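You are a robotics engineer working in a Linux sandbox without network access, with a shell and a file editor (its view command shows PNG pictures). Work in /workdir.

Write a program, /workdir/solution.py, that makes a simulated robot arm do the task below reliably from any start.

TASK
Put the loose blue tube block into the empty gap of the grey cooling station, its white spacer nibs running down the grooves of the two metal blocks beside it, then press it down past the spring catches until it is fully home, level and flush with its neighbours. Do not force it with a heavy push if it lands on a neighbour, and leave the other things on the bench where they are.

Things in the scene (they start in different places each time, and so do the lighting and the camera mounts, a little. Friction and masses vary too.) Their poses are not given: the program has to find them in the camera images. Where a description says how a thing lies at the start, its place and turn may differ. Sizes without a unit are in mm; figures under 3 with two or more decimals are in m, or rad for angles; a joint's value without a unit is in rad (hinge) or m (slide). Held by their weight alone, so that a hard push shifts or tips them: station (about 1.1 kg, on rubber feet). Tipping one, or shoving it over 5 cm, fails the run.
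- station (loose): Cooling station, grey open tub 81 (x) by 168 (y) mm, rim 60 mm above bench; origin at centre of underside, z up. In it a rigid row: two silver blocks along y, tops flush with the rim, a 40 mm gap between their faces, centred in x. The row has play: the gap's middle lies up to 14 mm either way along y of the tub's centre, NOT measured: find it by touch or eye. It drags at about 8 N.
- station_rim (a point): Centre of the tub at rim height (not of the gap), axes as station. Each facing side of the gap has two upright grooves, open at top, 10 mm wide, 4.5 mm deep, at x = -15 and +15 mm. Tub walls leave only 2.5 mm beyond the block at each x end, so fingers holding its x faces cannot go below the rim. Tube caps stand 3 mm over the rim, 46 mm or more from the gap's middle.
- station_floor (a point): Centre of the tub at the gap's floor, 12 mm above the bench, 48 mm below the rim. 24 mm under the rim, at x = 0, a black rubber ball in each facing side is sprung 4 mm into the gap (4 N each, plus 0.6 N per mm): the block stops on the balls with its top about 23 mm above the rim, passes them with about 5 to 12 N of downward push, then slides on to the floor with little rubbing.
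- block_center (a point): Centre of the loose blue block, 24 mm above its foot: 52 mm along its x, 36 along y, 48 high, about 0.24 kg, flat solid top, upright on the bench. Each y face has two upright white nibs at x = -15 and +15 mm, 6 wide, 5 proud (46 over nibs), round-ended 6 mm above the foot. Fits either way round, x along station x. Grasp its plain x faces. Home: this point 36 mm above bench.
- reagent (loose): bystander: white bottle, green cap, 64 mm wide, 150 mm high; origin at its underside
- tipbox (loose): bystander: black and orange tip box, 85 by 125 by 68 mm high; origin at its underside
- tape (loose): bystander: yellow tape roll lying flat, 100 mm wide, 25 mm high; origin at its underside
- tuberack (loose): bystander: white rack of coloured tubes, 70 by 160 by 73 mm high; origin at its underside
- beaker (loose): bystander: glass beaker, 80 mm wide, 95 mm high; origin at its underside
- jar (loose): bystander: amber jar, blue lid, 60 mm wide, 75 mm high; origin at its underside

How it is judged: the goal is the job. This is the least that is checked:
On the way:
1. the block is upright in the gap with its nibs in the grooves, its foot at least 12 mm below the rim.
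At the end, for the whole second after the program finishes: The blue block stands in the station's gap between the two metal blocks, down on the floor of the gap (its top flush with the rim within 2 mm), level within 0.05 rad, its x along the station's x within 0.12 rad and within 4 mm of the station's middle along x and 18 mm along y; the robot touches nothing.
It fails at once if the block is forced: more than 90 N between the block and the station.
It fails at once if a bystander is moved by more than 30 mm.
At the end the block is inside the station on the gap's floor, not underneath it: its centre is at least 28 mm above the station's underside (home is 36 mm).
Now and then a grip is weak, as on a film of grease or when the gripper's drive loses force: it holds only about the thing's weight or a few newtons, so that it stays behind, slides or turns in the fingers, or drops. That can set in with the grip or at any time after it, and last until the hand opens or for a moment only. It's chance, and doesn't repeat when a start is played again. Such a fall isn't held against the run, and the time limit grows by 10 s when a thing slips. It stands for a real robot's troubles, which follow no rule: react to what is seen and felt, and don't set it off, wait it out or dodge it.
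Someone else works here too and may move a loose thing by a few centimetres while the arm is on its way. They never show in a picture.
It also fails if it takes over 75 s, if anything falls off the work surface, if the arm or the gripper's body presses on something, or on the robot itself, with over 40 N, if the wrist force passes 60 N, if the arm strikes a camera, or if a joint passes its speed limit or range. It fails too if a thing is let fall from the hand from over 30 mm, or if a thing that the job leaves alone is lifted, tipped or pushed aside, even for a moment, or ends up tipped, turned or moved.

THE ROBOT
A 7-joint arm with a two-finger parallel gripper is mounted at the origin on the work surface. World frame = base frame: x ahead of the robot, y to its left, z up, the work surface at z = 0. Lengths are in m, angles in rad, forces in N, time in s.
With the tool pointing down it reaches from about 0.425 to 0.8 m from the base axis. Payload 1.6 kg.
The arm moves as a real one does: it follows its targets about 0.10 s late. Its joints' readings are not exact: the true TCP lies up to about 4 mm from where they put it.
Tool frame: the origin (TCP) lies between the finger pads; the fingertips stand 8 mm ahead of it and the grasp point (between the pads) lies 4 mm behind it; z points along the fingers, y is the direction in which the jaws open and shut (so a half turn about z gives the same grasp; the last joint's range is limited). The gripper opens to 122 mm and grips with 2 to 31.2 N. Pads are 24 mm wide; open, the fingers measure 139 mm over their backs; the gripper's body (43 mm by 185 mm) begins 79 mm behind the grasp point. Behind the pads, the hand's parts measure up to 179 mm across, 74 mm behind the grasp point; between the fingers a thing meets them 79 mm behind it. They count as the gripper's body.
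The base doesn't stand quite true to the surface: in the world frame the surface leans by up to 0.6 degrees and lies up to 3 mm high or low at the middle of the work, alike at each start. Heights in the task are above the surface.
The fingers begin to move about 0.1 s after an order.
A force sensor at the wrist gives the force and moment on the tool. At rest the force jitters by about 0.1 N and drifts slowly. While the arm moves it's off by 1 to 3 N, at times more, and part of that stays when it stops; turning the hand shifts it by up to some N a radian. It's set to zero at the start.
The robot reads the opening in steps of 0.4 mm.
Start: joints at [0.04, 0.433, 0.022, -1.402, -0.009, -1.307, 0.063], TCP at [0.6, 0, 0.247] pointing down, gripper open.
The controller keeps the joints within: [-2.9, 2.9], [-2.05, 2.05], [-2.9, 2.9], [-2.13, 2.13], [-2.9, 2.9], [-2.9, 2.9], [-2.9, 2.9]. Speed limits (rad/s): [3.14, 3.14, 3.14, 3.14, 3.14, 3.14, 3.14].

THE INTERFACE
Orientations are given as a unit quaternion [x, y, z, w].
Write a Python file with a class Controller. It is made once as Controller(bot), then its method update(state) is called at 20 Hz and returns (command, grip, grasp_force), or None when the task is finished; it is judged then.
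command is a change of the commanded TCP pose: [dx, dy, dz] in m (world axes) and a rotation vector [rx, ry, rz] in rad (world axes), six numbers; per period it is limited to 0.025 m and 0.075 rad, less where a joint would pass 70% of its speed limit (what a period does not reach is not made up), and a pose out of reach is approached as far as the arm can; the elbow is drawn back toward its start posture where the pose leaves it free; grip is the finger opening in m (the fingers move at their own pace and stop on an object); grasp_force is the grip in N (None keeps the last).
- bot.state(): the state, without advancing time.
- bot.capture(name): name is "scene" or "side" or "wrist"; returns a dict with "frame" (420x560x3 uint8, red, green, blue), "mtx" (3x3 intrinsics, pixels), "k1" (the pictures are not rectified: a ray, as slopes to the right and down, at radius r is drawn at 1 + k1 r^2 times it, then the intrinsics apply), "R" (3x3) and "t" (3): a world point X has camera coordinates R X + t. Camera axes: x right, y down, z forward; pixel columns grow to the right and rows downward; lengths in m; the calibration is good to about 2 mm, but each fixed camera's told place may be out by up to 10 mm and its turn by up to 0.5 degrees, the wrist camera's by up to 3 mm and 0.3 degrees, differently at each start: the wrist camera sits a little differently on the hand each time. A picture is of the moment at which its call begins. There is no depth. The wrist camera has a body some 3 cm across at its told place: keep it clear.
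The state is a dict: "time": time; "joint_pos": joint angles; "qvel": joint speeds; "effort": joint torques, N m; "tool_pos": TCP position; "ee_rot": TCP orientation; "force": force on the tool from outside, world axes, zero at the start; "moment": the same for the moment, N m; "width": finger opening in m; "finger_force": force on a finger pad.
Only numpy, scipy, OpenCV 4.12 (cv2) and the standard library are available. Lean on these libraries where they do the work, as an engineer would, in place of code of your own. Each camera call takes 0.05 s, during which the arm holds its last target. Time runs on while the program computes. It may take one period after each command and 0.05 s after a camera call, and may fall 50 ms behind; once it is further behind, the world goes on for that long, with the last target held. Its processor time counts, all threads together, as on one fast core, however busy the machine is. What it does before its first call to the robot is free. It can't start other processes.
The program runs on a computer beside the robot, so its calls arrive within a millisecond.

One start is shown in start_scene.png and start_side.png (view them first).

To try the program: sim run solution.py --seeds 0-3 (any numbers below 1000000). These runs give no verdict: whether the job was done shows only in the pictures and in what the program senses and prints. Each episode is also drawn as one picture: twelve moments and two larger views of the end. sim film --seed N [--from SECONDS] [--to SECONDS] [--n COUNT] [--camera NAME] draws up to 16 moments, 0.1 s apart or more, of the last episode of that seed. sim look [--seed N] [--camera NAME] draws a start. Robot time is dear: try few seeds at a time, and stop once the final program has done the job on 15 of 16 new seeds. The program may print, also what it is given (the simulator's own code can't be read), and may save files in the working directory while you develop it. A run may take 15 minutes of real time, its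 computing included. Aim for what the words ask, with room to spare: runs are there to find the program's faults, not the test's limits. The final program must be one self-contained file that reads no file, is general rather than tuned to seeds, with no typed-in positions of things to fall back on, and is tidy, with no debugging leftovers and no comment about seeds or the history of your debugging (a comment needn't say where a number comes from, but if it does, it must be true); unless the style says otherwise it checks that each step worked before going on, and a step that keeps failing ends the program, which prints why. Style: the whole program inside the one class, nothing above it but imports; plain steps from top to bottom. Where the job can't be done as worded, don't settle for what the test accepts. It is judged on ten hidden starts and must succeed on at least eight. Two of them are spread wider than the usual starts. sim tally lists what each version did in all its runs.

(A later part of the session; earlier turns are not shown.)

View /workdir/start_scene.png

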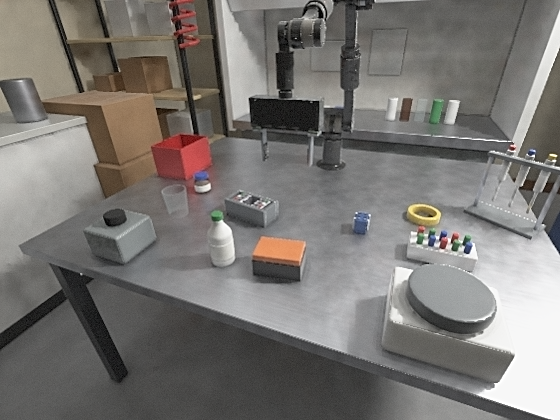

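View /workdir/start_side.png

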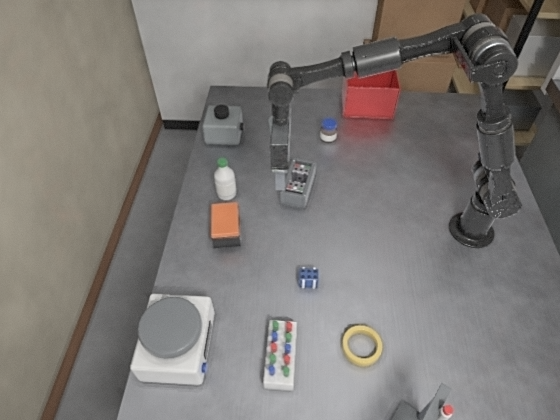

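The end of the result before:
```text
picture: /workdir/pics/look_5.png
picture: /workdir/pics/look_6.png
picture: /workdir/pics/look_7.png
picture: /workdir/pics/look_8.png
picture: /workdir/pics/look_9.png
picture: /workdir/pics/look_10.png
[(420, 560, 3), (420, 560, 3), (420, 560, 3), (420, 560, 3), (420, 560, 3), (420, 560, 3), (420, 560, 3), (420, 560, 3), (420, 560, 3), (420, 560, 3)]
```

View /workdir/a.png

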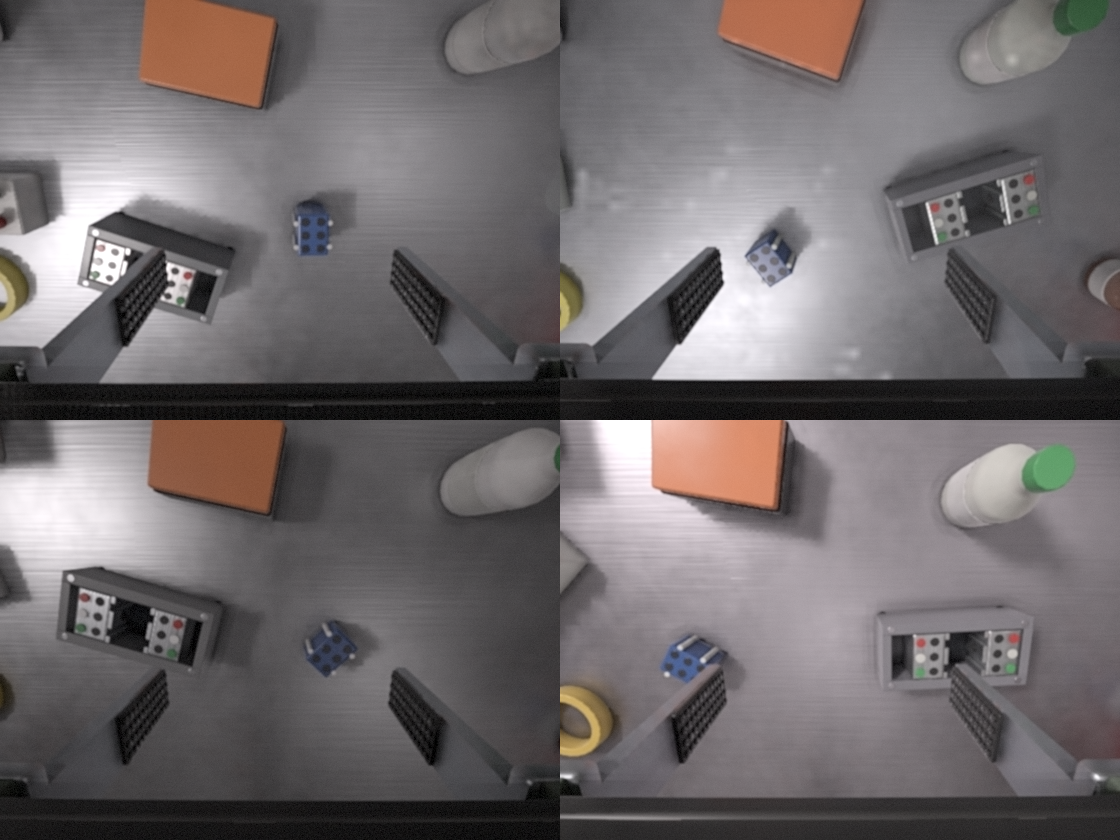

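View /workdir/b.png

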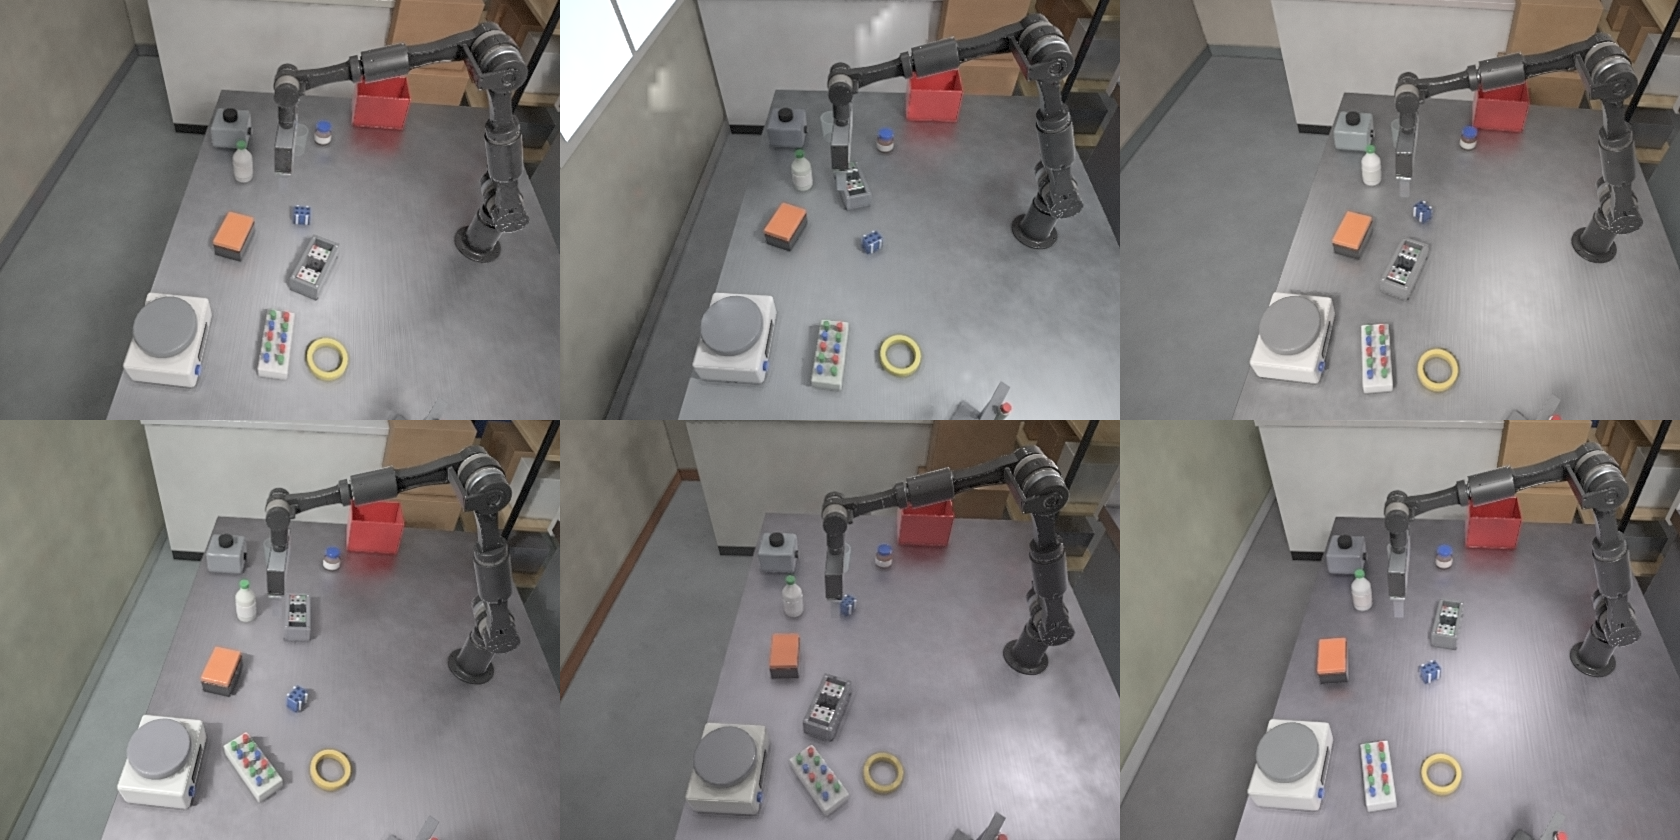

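```bash
cd /workdir; mkdir -p d; cat > probe0.py <<'E'
import numpy as np, pickle, time
from scipy.spatial.transform import Rotation as Ro
class Controller:
    def __init__(s,bot):
        s.bot=bot
    def update(s,st):
        np.set_printoptions(precision=4,suppress=True)
        print(st)
        out={}
        for n in ('scene','side','wrist'):
            c=s.bot.capture(n); out[n]=c
            print(n,c['mtx'],c['k1'],c['R'],-c['R'].T@c['t'])
        R=Ro.from_quat(st['ee_rot']).as_matrix()
        print('tool',R,'cam in tool',R.T@(-c['R'].T@c['t']-st['tool_pos']),R.T@c['R'].T)
        pickle.dump((st,out),open('/workdir/d/start_%d.pkl'%(time.time()*1000),'wb'))
        return None
E
sim run probe0.py --seeds 0-1; ls d
```

```text
seed 0: ran (1.45 s)
  peaks (forces smoothed over 0.04 s; joint_speed as a share of its limit): {'wrist_N': 0.11, 'joint_speed': 0.0}
  printed:
    {'time': 0.0, 'joint_pos': array([ 0.0444,  0.4332,  0.0259, -1.4095, -0.004 , -1.3041,  0.0646]), 'qvel': array([-0.0008, -0.0027, -0.0007,  0.0004,  0.0001,  0.0016,  0.0029]), 'effort': array([ -0.1018, -25.9016,  -0.9445,   7.828 ,  -0.3761,  -0.2728,
             0.0327]), 'tool_pos': array([0.5978, 0.006 , 0.2431]), 'ee_rot': array([ 1.    ,  0.0022, -0.0027, -0.0034]), 'force': array([0., 0., 0.]), 'moment': array([-0.0024, -0.0016, -0.0036]), 'finger_force': 0.0, 'width': 0.12209400000000001}
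    scene [[296.8321   0.     280.9729]
     [  0.     296.8321 209.0058]
     [  0.       0.       1.    ]] -0.008364160669721711 [[-0.3765  0.9263  0.0151]
     [ 0.4921  0.2138 -0.8439]
     [-0.7849 -0.3103 -0.5363]] [1.3189 0.2851 0.5572]
    side [[427.2758   0.     279.9882]
     [  0.     427.2758 208.7326]
     [  0.       0.       1.    ]] -0.0277454946354865 [[-0.9944 -0.1038  0.0199]
     [-0.0911  0.7453 -0.6604]
     [ 0.0537 -0.6585 -0.7506]] [0.5386 0.8484 1.0427]
    wrist [[298.967    0.     278.346 ]
     [  0.     298.967  210.0508]
     [  0.       0.       1.    ]] -0.011321909701519474 [[ 0.0038 -1.     -0.0066]
     [-0.961  -0.0055  0.2764]
     [-0.2764  0.0053 -0.961 ]] [0.6713 0.0056 0.3851]
    tool [[ 1.      0.0044 -0.0055]
     [ 0.0044 -1.      0.0067]
     [-0.0055 -0.0067 -1.    ]] cam in tool [ 0.0728 -0.0002 -0.1425] [[-0.0005 -0.9625 -0.2711]
     [ 1.     -0.0005 -0.    ]
     [-0.0001 -0.2711  0.9625]]
seed 1: ran (1.45 s)
  peaks (forces smoothed over 0.04 s; joint_speed as a share of its limit): {'wrist_N': 0.11, 'joint_speed': 0.0}
  printed:
    {'time': 0.0, 'joint_pos': array([ 0.0444,  0.4332,  0.0259, -1.4095, -0.004 , -1.3041,  0.0646]), 'qvel': array([-0.0007, -0.0023,  0.0012,  0.0012,  0.0002,  0.0008,  0.0031]), 'effort': array([ -0.0977, -25.871 ,  -0.9298,   7.8645,  -0.3488,  -0.261 ,
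             0.0322]), 'tool_pos': array([0.5978, 0.006 , 0.2431]), 'ee_rot': array([ 1.    ,  0.0022, -0.0027, -0.0034]), 'force': array([0., 0., 0.]), 'moment': array([ 0.0036, -0.0081,  0.0024]), 'finger_force': 0.0, 'width': 0.12209400000000001}
    scene [[296.8321   0.     280.9729]
     [  0.     296.8321 209.0058]
     [  0.       0.       1.    ]] -0.008364160669721711 [[-0.343   0.9392  0.0135]
     [ 0.4819  0.1883 -0.8557]
     [-0.8063 -0.287  -0.5173]] [1.3233 0.265  0.5149]
    side [[427.2758   0.     279.9882]
     [  0.     427.2758 208.7326]
     [  0.       0.       1.    ]] -0.0277454946354865 [[-0.9977 -0.0664 -0.0096]
     [-0.0436  0.7512 -0.6586]
     [ 0.051  -0.6567 -0.7524]] [0.5383 0.8623 1.0577]
    wrist [[298.967    0.     278.346 ]
     [  0.     298.967  210.0508]
     [  0.       0.       1.    ]] -0.011321909701519474 [[ 0.0038 -1.     -0.0066]
     [-0.961  -0.0055  0.2764]
     [-0.2764  0.0053 -0.961 ]] [0.6713 0.0056 0.3851]
    tool [[ 1.      0.0044 -0.0055]
     [ 0.0044 -1.      0.0067]
     [-0.0055 -0.0067 -1.    ]] cam in tool [ 0.0728 -0.0002 -0.1425] [[-0.0005 -0.9625 -0.2711]
     [ 1.     -0.0006 -0.    ]
     [-0.0001 -0.2711  0.9625]]
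2 run
start_1799219849135.pkl
start_1799219849236.pkl
```

```bash
cd /workdir; cat > probe1.py <<'E'
import numpy as np, pickle, time
from scipy.spatial.transform import Rotation as Ro
class Controller:
    def __init__(s,bot):
        s.bot=bot; s.g=s.run(); s.grip=0.122; s.log=[]; s.caps=[]
    def update(s,st):
        s.st=st; s.log.append(st)
        c=next(s.g,None)
        if c is None:
            pickle.dump((s.log,s.caps),open('/workdir/d/p1.pkl','wb')); return None
        return c,s.grip,30
    def move(s,p,yaw,v=0.25):
        R=Ro.from_euler('z',yaw)*Ro.from_quat([1,0,0,0])
        for k in range(2):
            d=np.r_[np.array(p)-s.st['tool_pos'],(R*Ro.from_quat(s.st['ee_rot']).inv()).as_rotvec()]
            n=int(max(np.linalg.norm(d[:3])/v,np.linalg.norm(d[3:])/0.9)*1.5/0.05)+3
            u=np.linspace(0,1,n+1); u=np.diff(u*u*(3-2*u))
            for a in u: yield d*a
            for i in range(8): yield np.zeros(6)
            print(round(s.st['time'],2),k,(s.st['tool_pos']-p)*1000,np.degrees((R*Ro.from_quat(s.st['ee_rot']).inv()).as_rotvec()),s.st['force'])
        print('  q',s.st['joint_pos'])
        s.caps.append((s.st,s.bot.capture('wrist')))
    def hit(s,c,uv,z):
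        r=c['R'].T@np.linalg.solve(c['mtx'],[*uv,1]); o=-c['R'].T@c['t']
        return o+r*(z-o[2])/r[2]
    def run(s):
        np.set_printoptions(precision=2,suppress=True)
        c=s.bot.capture('wrist'); s.caps.append((s.st,c))
        S=s.hit(c,(396,235),.06); B=s.hit(c,(128,243),.048); print(S*1000,B*1000)
        yield from s.move([S[0]-.03,S[1],.16],0)
        yield from s.move([S[0],S[1],.16],np.pi/2)
        yield from s.move([S[0],S[1]-.04,.10],np.pi/2)
        yield from s.move([S[0],S[1],.10],np.pi/2)
        yield from s.move([S[0]-.05,S[1],.085],0)
        yield from s.move([S[0],S[1]+.04,.10],-np.pi/2)
        yield from s.move([B[0]-.04,B[1],.16],0)
        yield from s.move([B[0]-.05,B[1],.075],0)
        yield from s.move([B[0],B[1],.075],-.6)
        s.grip=0
        yield from s.move([B[0],B[1],.1],-.6)
E
sim run probe1.py --seeds 3; python3 -c "
import cv2,numpy as np,pickle
l,c=pickle.load(open('d/p1.pkl','rb'))
im=[x[1]['frame'][...,::-1] for x in c];im.append(im[0])
cv2.imwrite('a.png',np.vstack([np.hstack(im[i:i+3]) for i in (0,3,6,9)]))
"
```

View /workdir/a.png

```text
seed 3: ran (26.55 s)
  peaks (forces smoothed over 0.04 s; joint_speed as a share of its limit): {'wrist_N': 2.37, 'joint_speed': 0.27}; upsets: ['block was moved 25 mm at 14.3 s']
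  printed:
    [ 548.58 -128.85   60.  ] [531.65 189.98  48.  ]
    1.65 0 [ 2.57 -3.66  4.  ] [0.36 0.34 0.04] [-0.68 -0.13 -0.01]
    2.2 1 [-0.34 -2.51  0.46] [0.05 0.07 0.19] [-0.02  0.01 -0.46]
      q [-0.15  0.39 -0.05 -1.71  0.02 -1.05 -0.2 ]
    5.4 0 [-0.09 -0.01 -1.18] [ 0.1  -0.01  0.02] [-1.63  0.02 -0.22]
    5.95 1 [0.08 0.29 0.12] [ 0.   -0.01 -0.02] [-1.47 -0.06 -0.3 ]
      q [-0.26  0.42  0.13 -1.66 -0.06 -1.07 -1.69]
    6.95 0 [2.78 4.65 0.32] [-0.11  0.3  -0.44] [-1.67  1.56 -0.74]
    7.5 1 [-4.69 -5.72 -1.29] [ 0.08 -0.45  0.58] [-1.58 -0.17 -0.34]
      q [-0.29  0.51  0.05 -1.69 -0.04 -0.96 -1.78]
    8.35 0 [ 1.6  -0.55  0.67] [ 0.01  0.12 -0.07] [-1.49 -0.21 -0.13]
    8.9 1 [0.09 1.89 0.52] [ 0.02  0.04 -0.07] [-1.66 -0.03 -0.52]
      q [-0.19  0.49  0.03 -1.71 -0.02 -0.94 -1.72]
    12.1 0 [-0.14 -0.11 -1.51] [-0.   -0.17 -0.01] [-0.19 -0.2  -0.03]
    12.65 1 [ 0.24 -0.37  1.  ] [-0.01  0.13  0.03] [-0.03 -0.07 -0.37]
      q [-0.03  0.48 -0.21 -1.81  0.13 -0.86 -0.3 ]
    15.85 0 [ 0.85  0.52 -0.62] [ 0.07 -0.08 -0.08] [-0.08 -1.79 -0.49]
    16.4 1 [-0.33 -0.62  0.57] [-0.01  0.09  0.07] [-0.37 -1.98 -0.16]
      q [ 0.08  0.54 -0.25 -1.68  0.16 -0.95  1.33]
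    19.6 0 [-0.22  0.19  2.82] [-0.07  0.23 -0.03] [-0.07 -0.24 -0.13]
    20.15 1 [-0.26  0.02 -2.38] [ 0.08 -0.26  0.01] [-0.17  0.04 -0.2 ]
      q [ 0.36  0.36  0.09 -1.75 -0.04 -1.04  0.47]
    21.2 0 [0.64 0.25 0.51] [-0.03  0.07  0.03] [ 0.33  0.14 -0.17]
    21.75 1 [-1.18 -0.52 -0.93] [ 0.05 -0.12 -0.02] [-0.05  0.06 -0.03]
      q [ 0.42  0.45  0.03 -1.86 -0.02 -0.83  0.46]
    23.35 0 [ 0.23  0.38 -0.45] [ 0.08  0.03 -0.01] [ 0.66 -0.78 -0.21]
    23.9 1 [ 1.26  0.13 -0.75] [-0.02 -0.05  0.02] [ 0.61 -0.16  0.04]
      q [ 0.46  0.55 -0.08 -1.7   0.05 -0.89  0.96]
    24.65 0 [-1.63 -0.53  1.39] [-0.02 -0.02 -0.01] [ 0.62 -0.68 -0.21]
    25.2 1 [1.28 0.53 2.  ] [-0.12  0.28 -0.  ] [ 0.2  -0.39 -0.13]
      q [ 0.44  0.51 -0.06 -1.69  0.04 -0.94  0.97]
seed 3 drawn, picture: /workdir/pics/film_3_3.png
1 run
```

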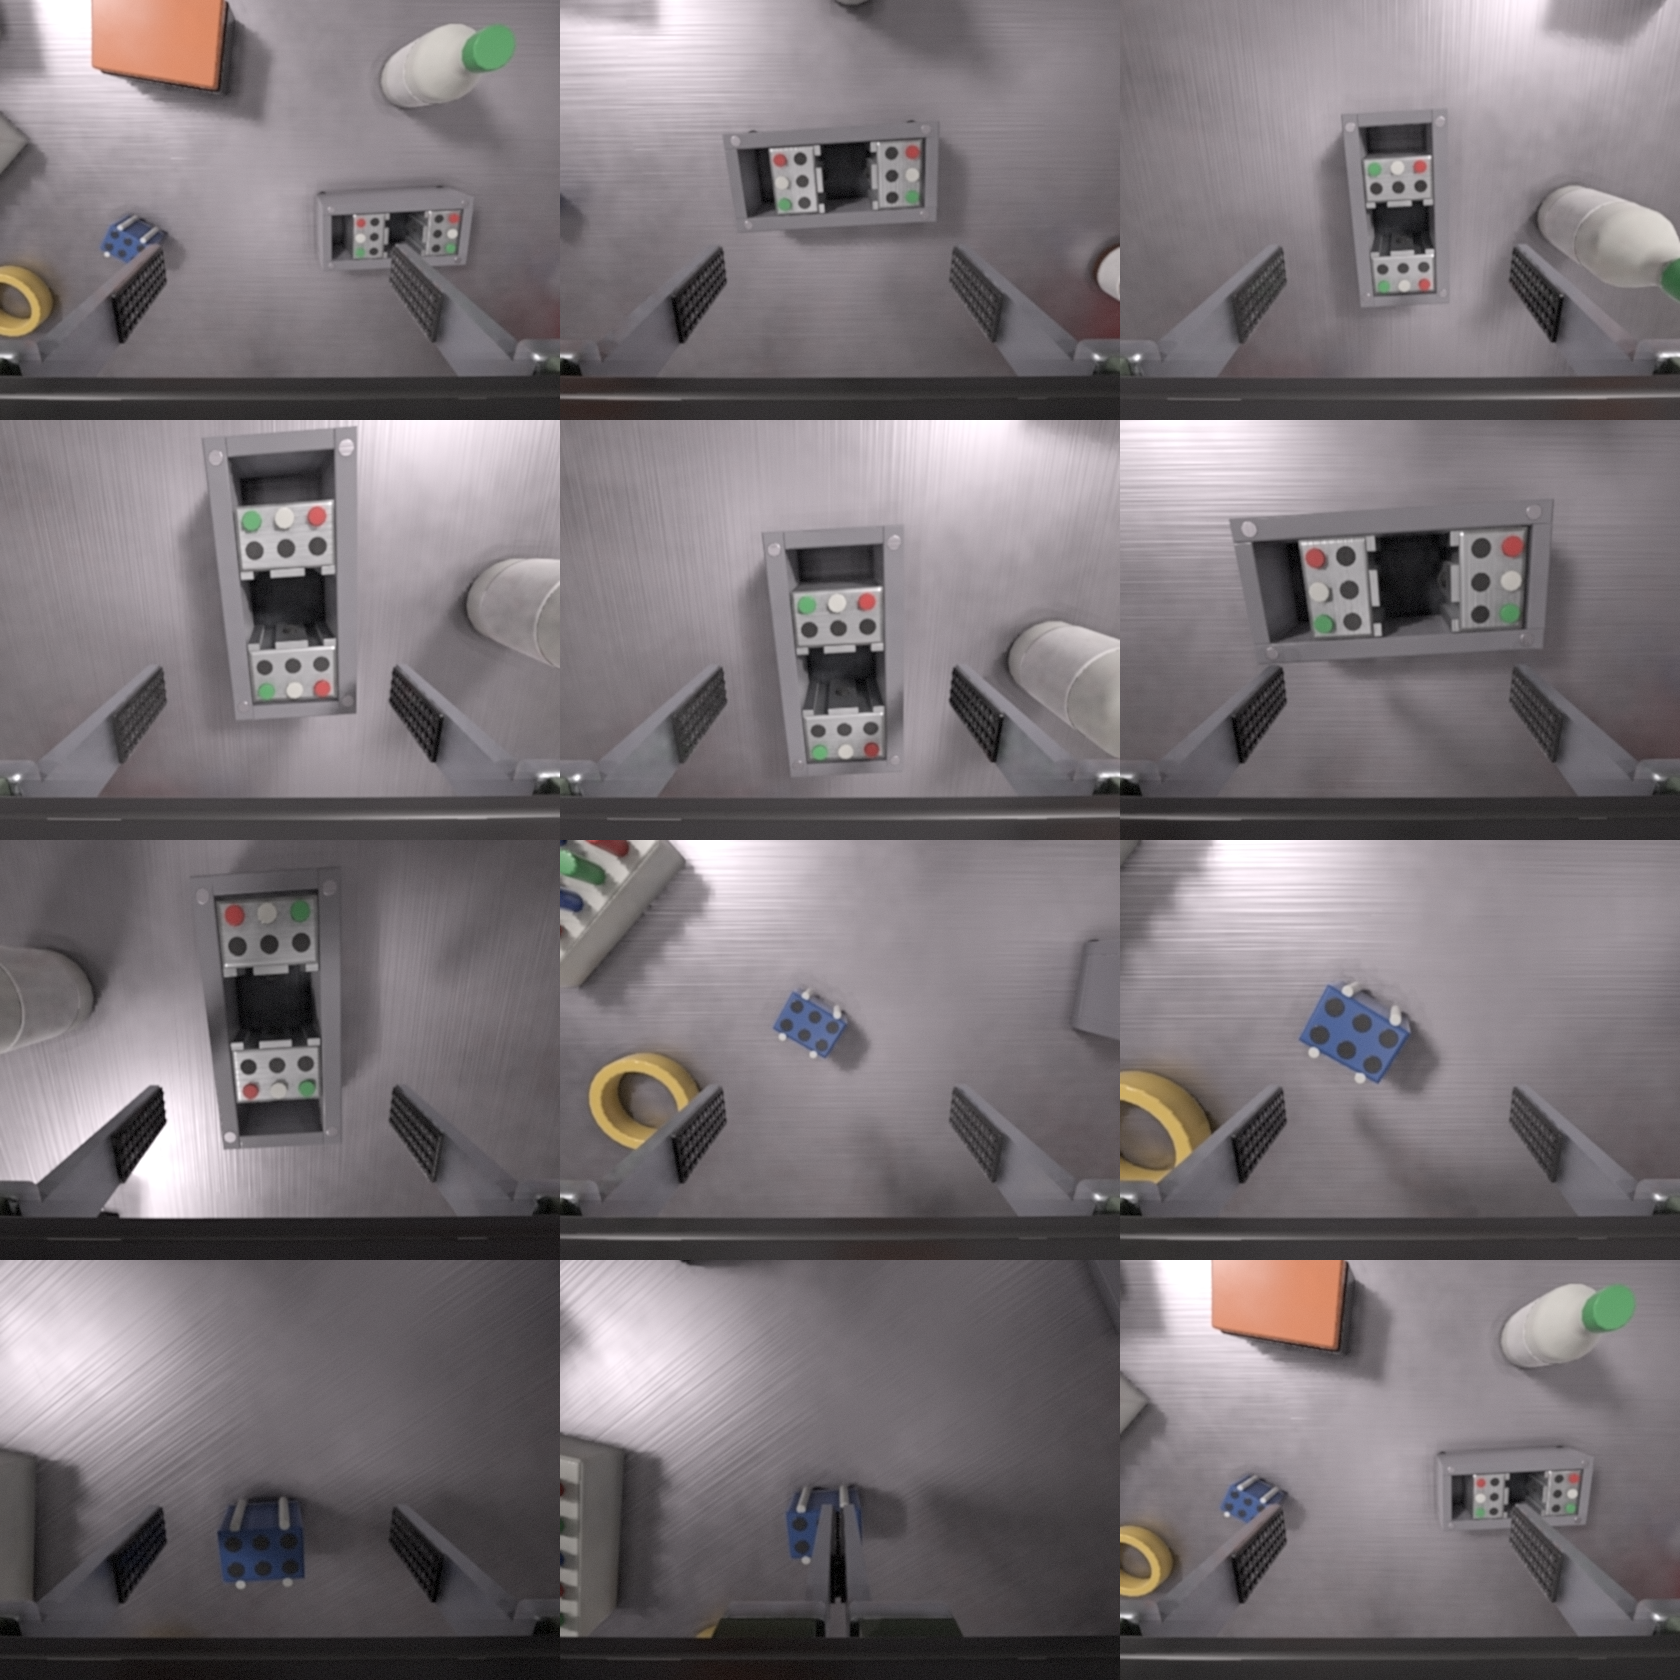

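```bash
cd /workdir; python3 -c "import matplotlib; print(matplotlib.__version__)"; cat > an1.py <<'E'
import cv2,numpy as np,pickle
np.set_printoptions(precision=2,suppress=True,linewidth=150)
l,c=pickle.load(open('d/p1.pkl','rb'))
for s in l:
    if 5.8<s['time']<9 or 23.9<s['time']: print(round(s['time'],2),s['tool_pos']*1000,s['force'],round(s['width']*1000,1),s['finger_force'])
def proj(c,X):
    p=X@c['R'].T+c['t']; s=p[...,:2]/p[...,2:]; s=s*(1+c['k1']*(s**2).sum(-1,keepdims=True))
    return s*np.diag(c['mtx'])[:2]+c['mtx'][:2,2]
def rect(c,o,z,h=(.05,.1),r=.00025):
    x,y=np.meshgrid(np.arange(-h[0],h[0],r),-np.arange(-h[1],h[1],r))
    uv=proj(c,np.dstack([x+o[0],y+o[1],x*0+z])).astype('f4')
    return cv2.remap(c['frame'],uv,None,cv2.INTER_CUBIC)[...,::-1]
a=np.hstack([rect(c[i][1],(.548,-.129),.06) for i in (3,4,5,6)])
b=np.hstack([rect(c[i][1],(.532,.215),.048,(.05,.05)) for i in (7,8,9,10)])
cv2.imwrite('a.png',np.vstack([a,b]))
E
python3 an1.py
```

View /workdir/a.png

```text
5.85 [ 548.67 -128.54  160.12] [-1.47  0.04 -0.43] 122.1 0.0
5.9 [ 548.67 -128.55  160.12] [-1.69  0.04 -0.28] 122.1 0.0
5.95 [ 548.66 -128.56  160.12] [-1.47 -0.06 -0.3 ] 122.1 0.0
6.05 [ 548.66 -128.56  160.1 ] [-1.59 -0.08 -0.08] 122.1 0.0
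6.1 [ 548.57 -128.75  159.69] [-1.51 -0.04  0.11] 122.1 0.0
6.15 [ 548.8  -129.82  158.09] [-2.74 -0.04  0.05] 122.1 0.0
6.2 [ 550.85 -132.18  155.  ] [-2.32 -0.84  0.46] 122.1 0.0
6.25 [ 553.34 -135.45  150.02] [-2.34  1.49  0.99] 122.1 0.0
6.3 [ 554.31 -139.99  142.85] [-1.89  0.81  0.67] 122.1 0.0
6.35 [ 552.72 -145.32  134.35] [-2.04  1.95 -1.16] 122.1 0.0
6.4 [ 550.87 -151.07  126.02] [-0.72  1.44 -2.01] 122.1 0.0
6.45 [ 549.97 -156.6   118.19] [-1.26 -0.68 -0.76] 122.1 0.0
6.5 [ 549.92 -161.94  111.21] [-2.2 -0.3 -0.1] 122.1 0.0
6.55 [ 549.8  -167.01  105.61] [-2.19  0.24 -1.17] 122.1 0.0
6.6 [ 549.36 -171.86  102.07] [-0.68 -0.15  0.53] 122.1 0.0
6.65 [ 547.48 -175.59  100.79] [-1.72  0.   -1.21] 122.1 0.0
6.7 [ 545.67 -176.24  100.78] [-2.22 -0.21 -0.1 ] 122.1 0.0
6.75 [ 545.77 -174.92  100.5 ] [-1.66  0.22  0.07] 122.1 0.0
6.8 [ 547.78 -172.09  100.4 ] [-1.31 -0.14 -0.83] 122.1 0.0
6.85 [ 549.71 -169.5   100.39] [-1.93 -0.13 -0.94] 122.1 0.0
6.9 [ 551.04 -166.92  100.48] [-1.01 -0.15 -1.01] 122.1 0.0
6.95 [ 551.36 -164.2   100.32] [-1.67  1.56 -0.74] 122.1 0.0
7.0 [ 551.24 -164.25  100.04] [-0.78  0.22 -0.55] 122.1 0.0
7.05 [ 549.91 -166.25   99.93] [-0.99 -0.05 -0.17] 122.1 0.0
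7.1 [ 548.36 -168.45   99.75] [-1.    0.17 -0.42] 122.1 0.0
7.15 [ 547.04 -170.19   99.45] [-0.91 -0.02 -1.31] 122.1 0.0
7.2 [ 546.11 -171.56   99.25] [-1.75 -0.21 -0.44] 122.1 0.0
7.25 [ 545.49 -172.62   99.15] [-1.34 -0.05 -0.38] 122.1 0.0
7.3 [ 544.97 -173.37   99.03] [-1.68 -0.22 -0.52] 122.1 0.0
7.35 [ 544.62 -173.87   98.93] [-1.99 -0.11 -0.3 ] 122.1 0.0
7.4 [ 544.36 -174.15   98.85] [-1.87 -0.01 -0.56] 122.1 0.0
7.45 [ 544.09 -174.47   98.77] [-1.84  0.01 -0.22] 122.1 0.0
7.5 [ 543.89 -174.57   98.71] [-1.58 -0.17 -0.34] 122.1 0.0
7.6 [ 543.9  -174.25   98.67] [-1.87 -0.25 -0.22] 122.1 0.0
7.65 [ 544.21 -173.95   98.86] [-1.77 -0.39 -0.06] 122.1 0.0
7.7 [ 544.24 -173.2    98.77] [-1.92 -0.43 -0.34] 122.1 0.0
7.75 [ 544.89 -172.19   98.81] [-2.   -1.14 -0.65] 122.1 0.0
7.8 [ 546.22 -166.97   98.85] [-2.99 -3.99  1.09] 122.1 0.0
7.85 [ 547.85 -156.02   97.77] [-2.62 -2.67  0.22] 122.1 0.0
7.9 [ 549.23 -142.88   97.24] [-3.1   0.59  1.96] 122.1 0.0
7.95 [ 550.98 -131.27   97.63] [-2.57  0.68  1.03] 122.1 0.0
8.0 [ 552.73 -122.04   98.36] [-1.98  2.42  0.05] 122.1 0.0
8.05 [ 553.2  -121.93   99.01] [-0.91 -0.01 -0.04] 122.1 0.0
8.1 [ 552.23 -123.95   99.53] [-1.65 -0.1  -0.06] 122.1 0.0
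8.15 [ 551.37 -125.68   99.81] [-1.91 -0.42 -0.07] 122.1 0.0
8.2 [ 550.92 -126.99  100.08] [-2.34 -0.56 -0.52] 122.1 0.0
8.25 [ 550.64 -128.08  100.34] [-2.07  0.22 -0.44] 122.1 0.0
8.3 [ 550.43 -128.89  100.55] [-2.03  0.08  0.35] 122.1 0.0
8.35 [ 550.18 -129.4   100.67] [-1.49 -0.21 -0.13] 122.1 0.0
8.4 [ 550.05 -129.65  100.77] [-1.78 -0.51 -0.08] 122.1 0.0
8.45 [ 549.93 -129.62  100.83] [-1.68 -0.21 -0.24] 122.1 0.0
8.5 [ 549.82 -129.32  100.75] [-1.61 -0.28 -0.19] 122.1 0.0
8.55 [ 549.32 -128.73  100.54] [-1.44 -0.17 -0.52] 122.1 0.0
8.6 [ 548.91 -128.19  100.39] [-1.6   0.13 -0.24] 122.1 0.0
8.65 [ 548.84 -127.8   100.38] [-1.59  0.21 -0.18] 122.1 0.0
8.7 [ 548.89 -127.51  100.45] [-1.66  0.05 -0.32] 122.1 0.0
8.75 [ 548.81 -127.26  100.44] [-1.76  0.16 -0.48] 122.1 0.0
8.8 [ 548.8  -127.09  100.47] [-1.81  0.18 -0.31] 122.1 0.0
8.85 [ 548.75 -127.    100.52] [-1.74 -0.02 -0.3 ] 122.1 0.0
8.9 [ 548.67 -126.96  100.52] [-1.66 -0.03 -0.52] 122.1 0.0
24.0 [533.22 190.22  75.23] [ 0.54 -0.43 -0.48] 122.1 0.0
24.05 [532.87 190.14  76.11] [ 1.44 -0.04 -0.45] 122.1 0.0
24.1 [531.55 189.7   78.3 ] [ 0.64  0.17 -0.75] 117.8 0.0
24.15 [529.84 189.05  82.25] [-0.14 -0.74 -0.8 ] 110.0 0.0
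24.2 [527.97 188.29  87.72] [ 0.97 -0.75 -0.85] 100.7 0.0
24.25 [527.28 188.    93.74] [ 0.94  0.12 -0.25] 91.0 0.0
24.3 [528.77 188.62  98.64] [ 0.35 -0.44  0.46] 81.4 0.0
24.35 [530.34 189.45 101.12] [ 0.76 -0.21 -0.07] 71.8 0.0
24.4 [531.23 189.92 101.68] [ 0.74 -0.39 -0.09] 61.8 0.0
24.45 [530.57 189.75 101.51] [ 0.17 -1.09 -0.23] 52.1 0.0
24.5 [529.99 189.52 101.47] [ 0.14 -0.63 -0.04] 42.1 0.0
24.55 [529.9  189.42 101.53] [ 0.29 -0.68 -0.2 ] 32.5 0.0
24.6 [529.97 189.42 101.4 ] [ 0.48 -0.71 -0.08] 22.5 0.0
24.65 [530.03 189.45 101.39] [ 0.62 -0.68 -0.21] 12.9 0.0
24.7 [530.14 189.48 101.38] [ 0.73 -0.84 -0.11] 4.6 0.0
24.75 [530.12 189.47 101.32] [ 0.33 -0.76 -0.4 ] 1.8 0.0
24.8 [530.41 189.56 101.63] [ 0.14 -0.75 -0.28] 0.7 0.0
24.85 [531.2  189.81 102.03] [ 0.45 -0.59 -0.53] 0.4 0.0
24.9 [532.07 190.13 102.17] [ 0.55 -0.55 -0.02] 0.4 0.0
24.95 [532.6  190.35 102.19] [ 0.3  -0.51  0.15] 0.4 0.0
25.0 [532.68 190.4  102.14] [ 0.28 -0.39 -0.16] 0.4 0.0
25.05 [532.71 190.42 102.09] [ 0.35 -0.24 -0.22] 0.4 0.0
25.1 [532.8  190.44 102.09] [ 0.36 -0.36 -0.13] 0.4 0.0
25.15 [532.82 190.46 102.04] [ 0.47 -0.37 -0.17] 0.4 0.0
25.2 [532.94 190.51 102.  ] [ 0.2  -0.39 -0.13] 0.4 0.0
Traceback (most recent call last):
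  File "<string>", line 1, in <module>
    import matplotlib; print(matplotlib.__version__)
    ^^^^^^^^^^^^^^^^^
ModuleNotFoundError: No module named 'matplotlib'
```

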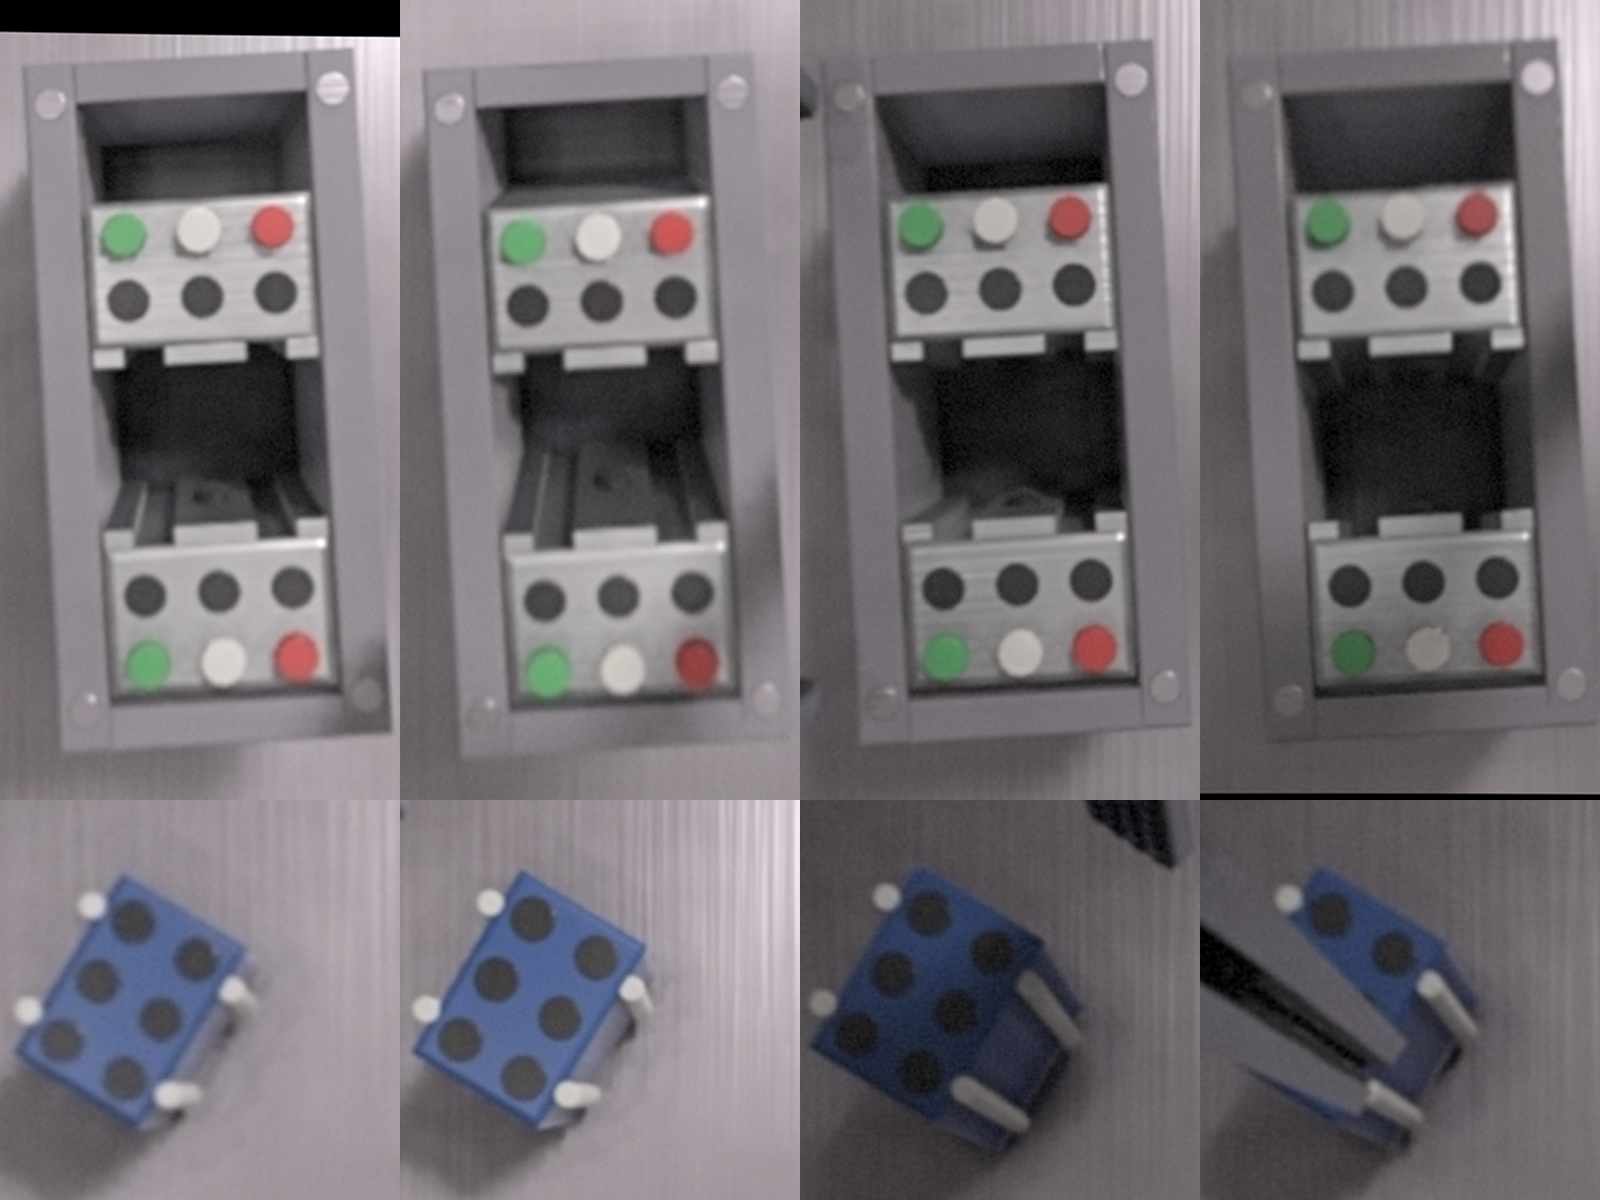

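```bash
cd /workdir; mkdir -p looks; for s in $(seq 0 29); do f=$(sim look --seed $s --camera wrist | awk '{print $2}'); mv $f looks/w$s.png; done; python3 -c "
import cv2,numpy as np
im=[cv2.resize(cv2.imread(f'looks/w{i}.png'),None,fx=.7,fy=.7,interpolation=cv2.INTER_AREA) for i in range(30)]
cv2.imwrite('b.png',np.vstack([np.hstack(im[i:i+5]) for i in range(0,30,5)]))
"
cat > cal.py <<'E'
import cv2,numpy as np,pickle
from scipy.optimize import least_squares
from scipy.spatial.transform import Rotation as Ro
from scipy.ndimage import map_coordinates
np.set_printoptions(precision=2,suppress=True,linewidth=170)
l,C=pickle.load(open('d/p1.pkl','rb'))
def proj(c,X):
    p=X@c['R'].T+c['t']; s=p[...,:2]/p[...,2:]; s=s*(1+c['k1']*(s**2).sum(-1,keepdims=True))
    return s*np.diag(c['mtx'])[:2]+c['mtx'][:2,2]
def samp(c,f,X):
    uv=proj(c,X); return map_coordinates(f,[uv[...,1],uv[...,0]],order=3)
def disc(c,f,P,r):
    a=np.arange(32)*np.pi/16; d=np.c_[np.cos(a),np.sin(a),0*a]; rr=r+np.linspace(-.0025,.0025,51)
    for i in range(5):
        v=samp(c,f,P+d[:,None]*rr[None,:,None]); g=np.gradient(v,axis=1)
        w=np.clip(g-.5*g.max(1,keepdims=True),0,None); e=(w*rr).sum(1)/(w.sum(1)+1e-9)
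        s=np.linalg.lstsq(np.c_[d[:,:2],np.ones(32)],e,rcond=None)[0]; P=P+[s[0],s[1],0]
    return P,s[2]
def px(i,u,v,o,z,h): return np.array([o[0]-h[0]+u*.00025,o[1]+h[1]-v*.00025,z])
H=[(128,300),(202,297),(276,292),(145,596),(219,591),(293,587)];K=[(124,235),(272,228),(149,664),(297,657)]
obs=[]
for i,off in zip((3,4,5,6),((0,0),(0,4),(-2,-8),(4,-9))):
    c=C[i][1]; f=c['frame'].astype(float); P=[];r=[]
    for k,(u,v) in enumerate(H+K):
        p,q=disc(c,f.mean(2) if k<6 else -abs(f[...,0]-f[...,1]),px(i,u+off[0],v+off[1],(.548,-.129),.06,(.05,.1)),.005); P.append(p); r.append(q)
    P=np.array(P); obs.append((c,proj(c,P))); print(np.array(r)*1000,np.linalg.norm(P[[0,3,0,1,2]]-P[[2,5,3,4,5]],axis=1)*1000)
def model(a,b,e,z): return np.array([[-a,b,0],[0,b,0],[a,b,0],[-a,-b,0],[0,-b,0],[a,-b,0],[-a,e,z],[a,e,z],[-a,-e,z],[a,-e,z]])/1000
def res(x): return np.concatenate([(proj(c,Ro.from_rotvec(x[3+6*i+3:9+6*i]).apply(model(x[0],36.5,x[1],x[2]))+x[3+6*i:6+6*i])-uv).ravel() for i,(c,uv) in enumerate(obs)])
s=least_squares(res,np.r_[18.3,52,3,[.548,-.129,.06,0,0,.06]*4]); print(s.x[:3],s.fun.std()); X=s.x[3:].reshape(4,6); print(np.c_[X[:,:3]*1000,np.degrees(X[:,3:])])
# edges in the fitted frame
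for (c,uv),x in zip(obs,X):
    f=c['frame'].astype(float).mean(2); R=Ro.from_rotvec(x[3:])
    def prof(ax,lo,hi,other):
        t=np.arange(lo,hi,.05); G=np.zeros((len(other),len(t),3)); G[...,ax]=t; G[...,1-ax]=np.array(other)[:,None]
        v=samp(c,f,G/1000@R.as_matrix().T+x[:3]).mean(0); return t[np.argmax(abs(np.gradient(v)))]
    print('gap',np.array([prof(1,18,22,range(-7,8)),prof(1,-22,-18,range(-7,8))]),'tooth',np.array([prof(0,a-2,a+2,[s*21.5,s*22,s*22.5]) for s in(1,-1) for a in(-20,-10,10,20)]),'tub',np.array([prof(0,38,43,range(-40,40)),prof(0,-43,-38,range(-40,40))]),prof(1,93,104,range(-20,20))-prof(1,-77,-70,range(-20,20)))
B=[(532,920),(595,958),(496,979),(559,1017),(460,1040),(523,1078)]
for i in (7,8,9):
    c=C[i][1]; f=c['frame'].astype(float); 
    P,r=zip(*[disc(c,f[...,2],px(i,u-400-4*(i==9),v-800-5*(i==9),(.532,.215),.048,(.05,.05)),.0053) for u,v in B]); P=np.array(P)
    print(np.array(r)*1000,np.linalg.norm(P[[0,1,0,2,4]]-P[[4,5,1,3,5]],axis=1)*1000)
    ex=(P[0]+P[1]-P[4]-P[5]); ex/=np.linalg.norm(ex); R=Ro.from_euler('z',np.arctan2(ex[1],ex[0])); x=P.mean(0); f=f[...,2]-f[...,0]
    print(prof(0,24,29,range(-12,12)),prof(0,-29,-24,range(-12,12)),prof(1,16,21,range(-8,8)),prof(1,-21,-16,range(-8,8)))
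E
python3 cal.py
```

View /workdir/b.png

```text
[5.21 5.21 5.22 5.17 5.18 5.22 5.31 5.07 5.41 5.43] [36.95 36.95 73.87 73.86 73.88]
[5.2  5.19 5.24 5.14 5.13 5.21 5.36 5.11 5.58 5.37] [36.99 36.99 73.93 73.89 73.93]
[5.29 5.29 5.3  5.23 5.24 5.31 5.39 5.14 5.5  5.5 ] [37.06 37.01 74.01 73.95 73.98]
[5.21 5.22 5.17 5.25 5.24 5.26 5.28 4.94 5.25 5.32] [36.94 36.95 73.79 73.87 73.9 ]
[18.26 52.77  1.82] 0.04664576732488212
[[ 550.49 -139.54   62.07   -0.07   -0.17    3.27]
 [ 550.4  -140.15   62.26   -0.04    0.03    3.26]
 [ 550.38 -138.04   62.24    0.37    0.07    3.25]
 [ 551.63 -137.84   62.1     0.18    0.04    3.28]]
gap [ 20.05 -19.65] tooth [-20.05 -10.3   10.35  19.9  -20.3  -10.45  10.4   19.95] tub [ 40.95 -40.75] 173.1499999999998
gap [ 20.15 -19.4 ] tooth [-19.9  -10.15  10.3   19.75 -20.15 -10.4   10.4   20.  ] tub [ 40.9 -40.7] 170.05
gap [ 20.15 -19.95] tooth [-19.9  -10.25  10.15  19.95 -20.4  -10.2   10.25  19.95] tub [ 41.  -40.5] 169.50000000000003
gap [ 19.95 -19.8 ] tooth [-19.7  -10.2   10.4   20.   -20.15 -10.35  10.45  20.05] tub [ 40.8  -40.35] 169.00000000000006
[5.59 5.27 5.39 5.27 5.44 5.49] [34.6  34.52 18.66 18.26 18.81]
26.75000000000004 -26.749999999999968 18.15000000000003 -19.249999999999975
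[5.71 5.51 5.57 5.43 5.52 5.63] [35.1  35.16 18.85 18.62 18.69]
26.90000000000004 -26.599999999999966 18.10000000000003 -19.049999999999972
[5.8  5.4  5.45 5.19 5.39 5.39] [34.96 34.8  19.03 18.46 19.11]
26.90000000000004 -26.349999999999962 18.05000000000003 -19.999999999999986
```

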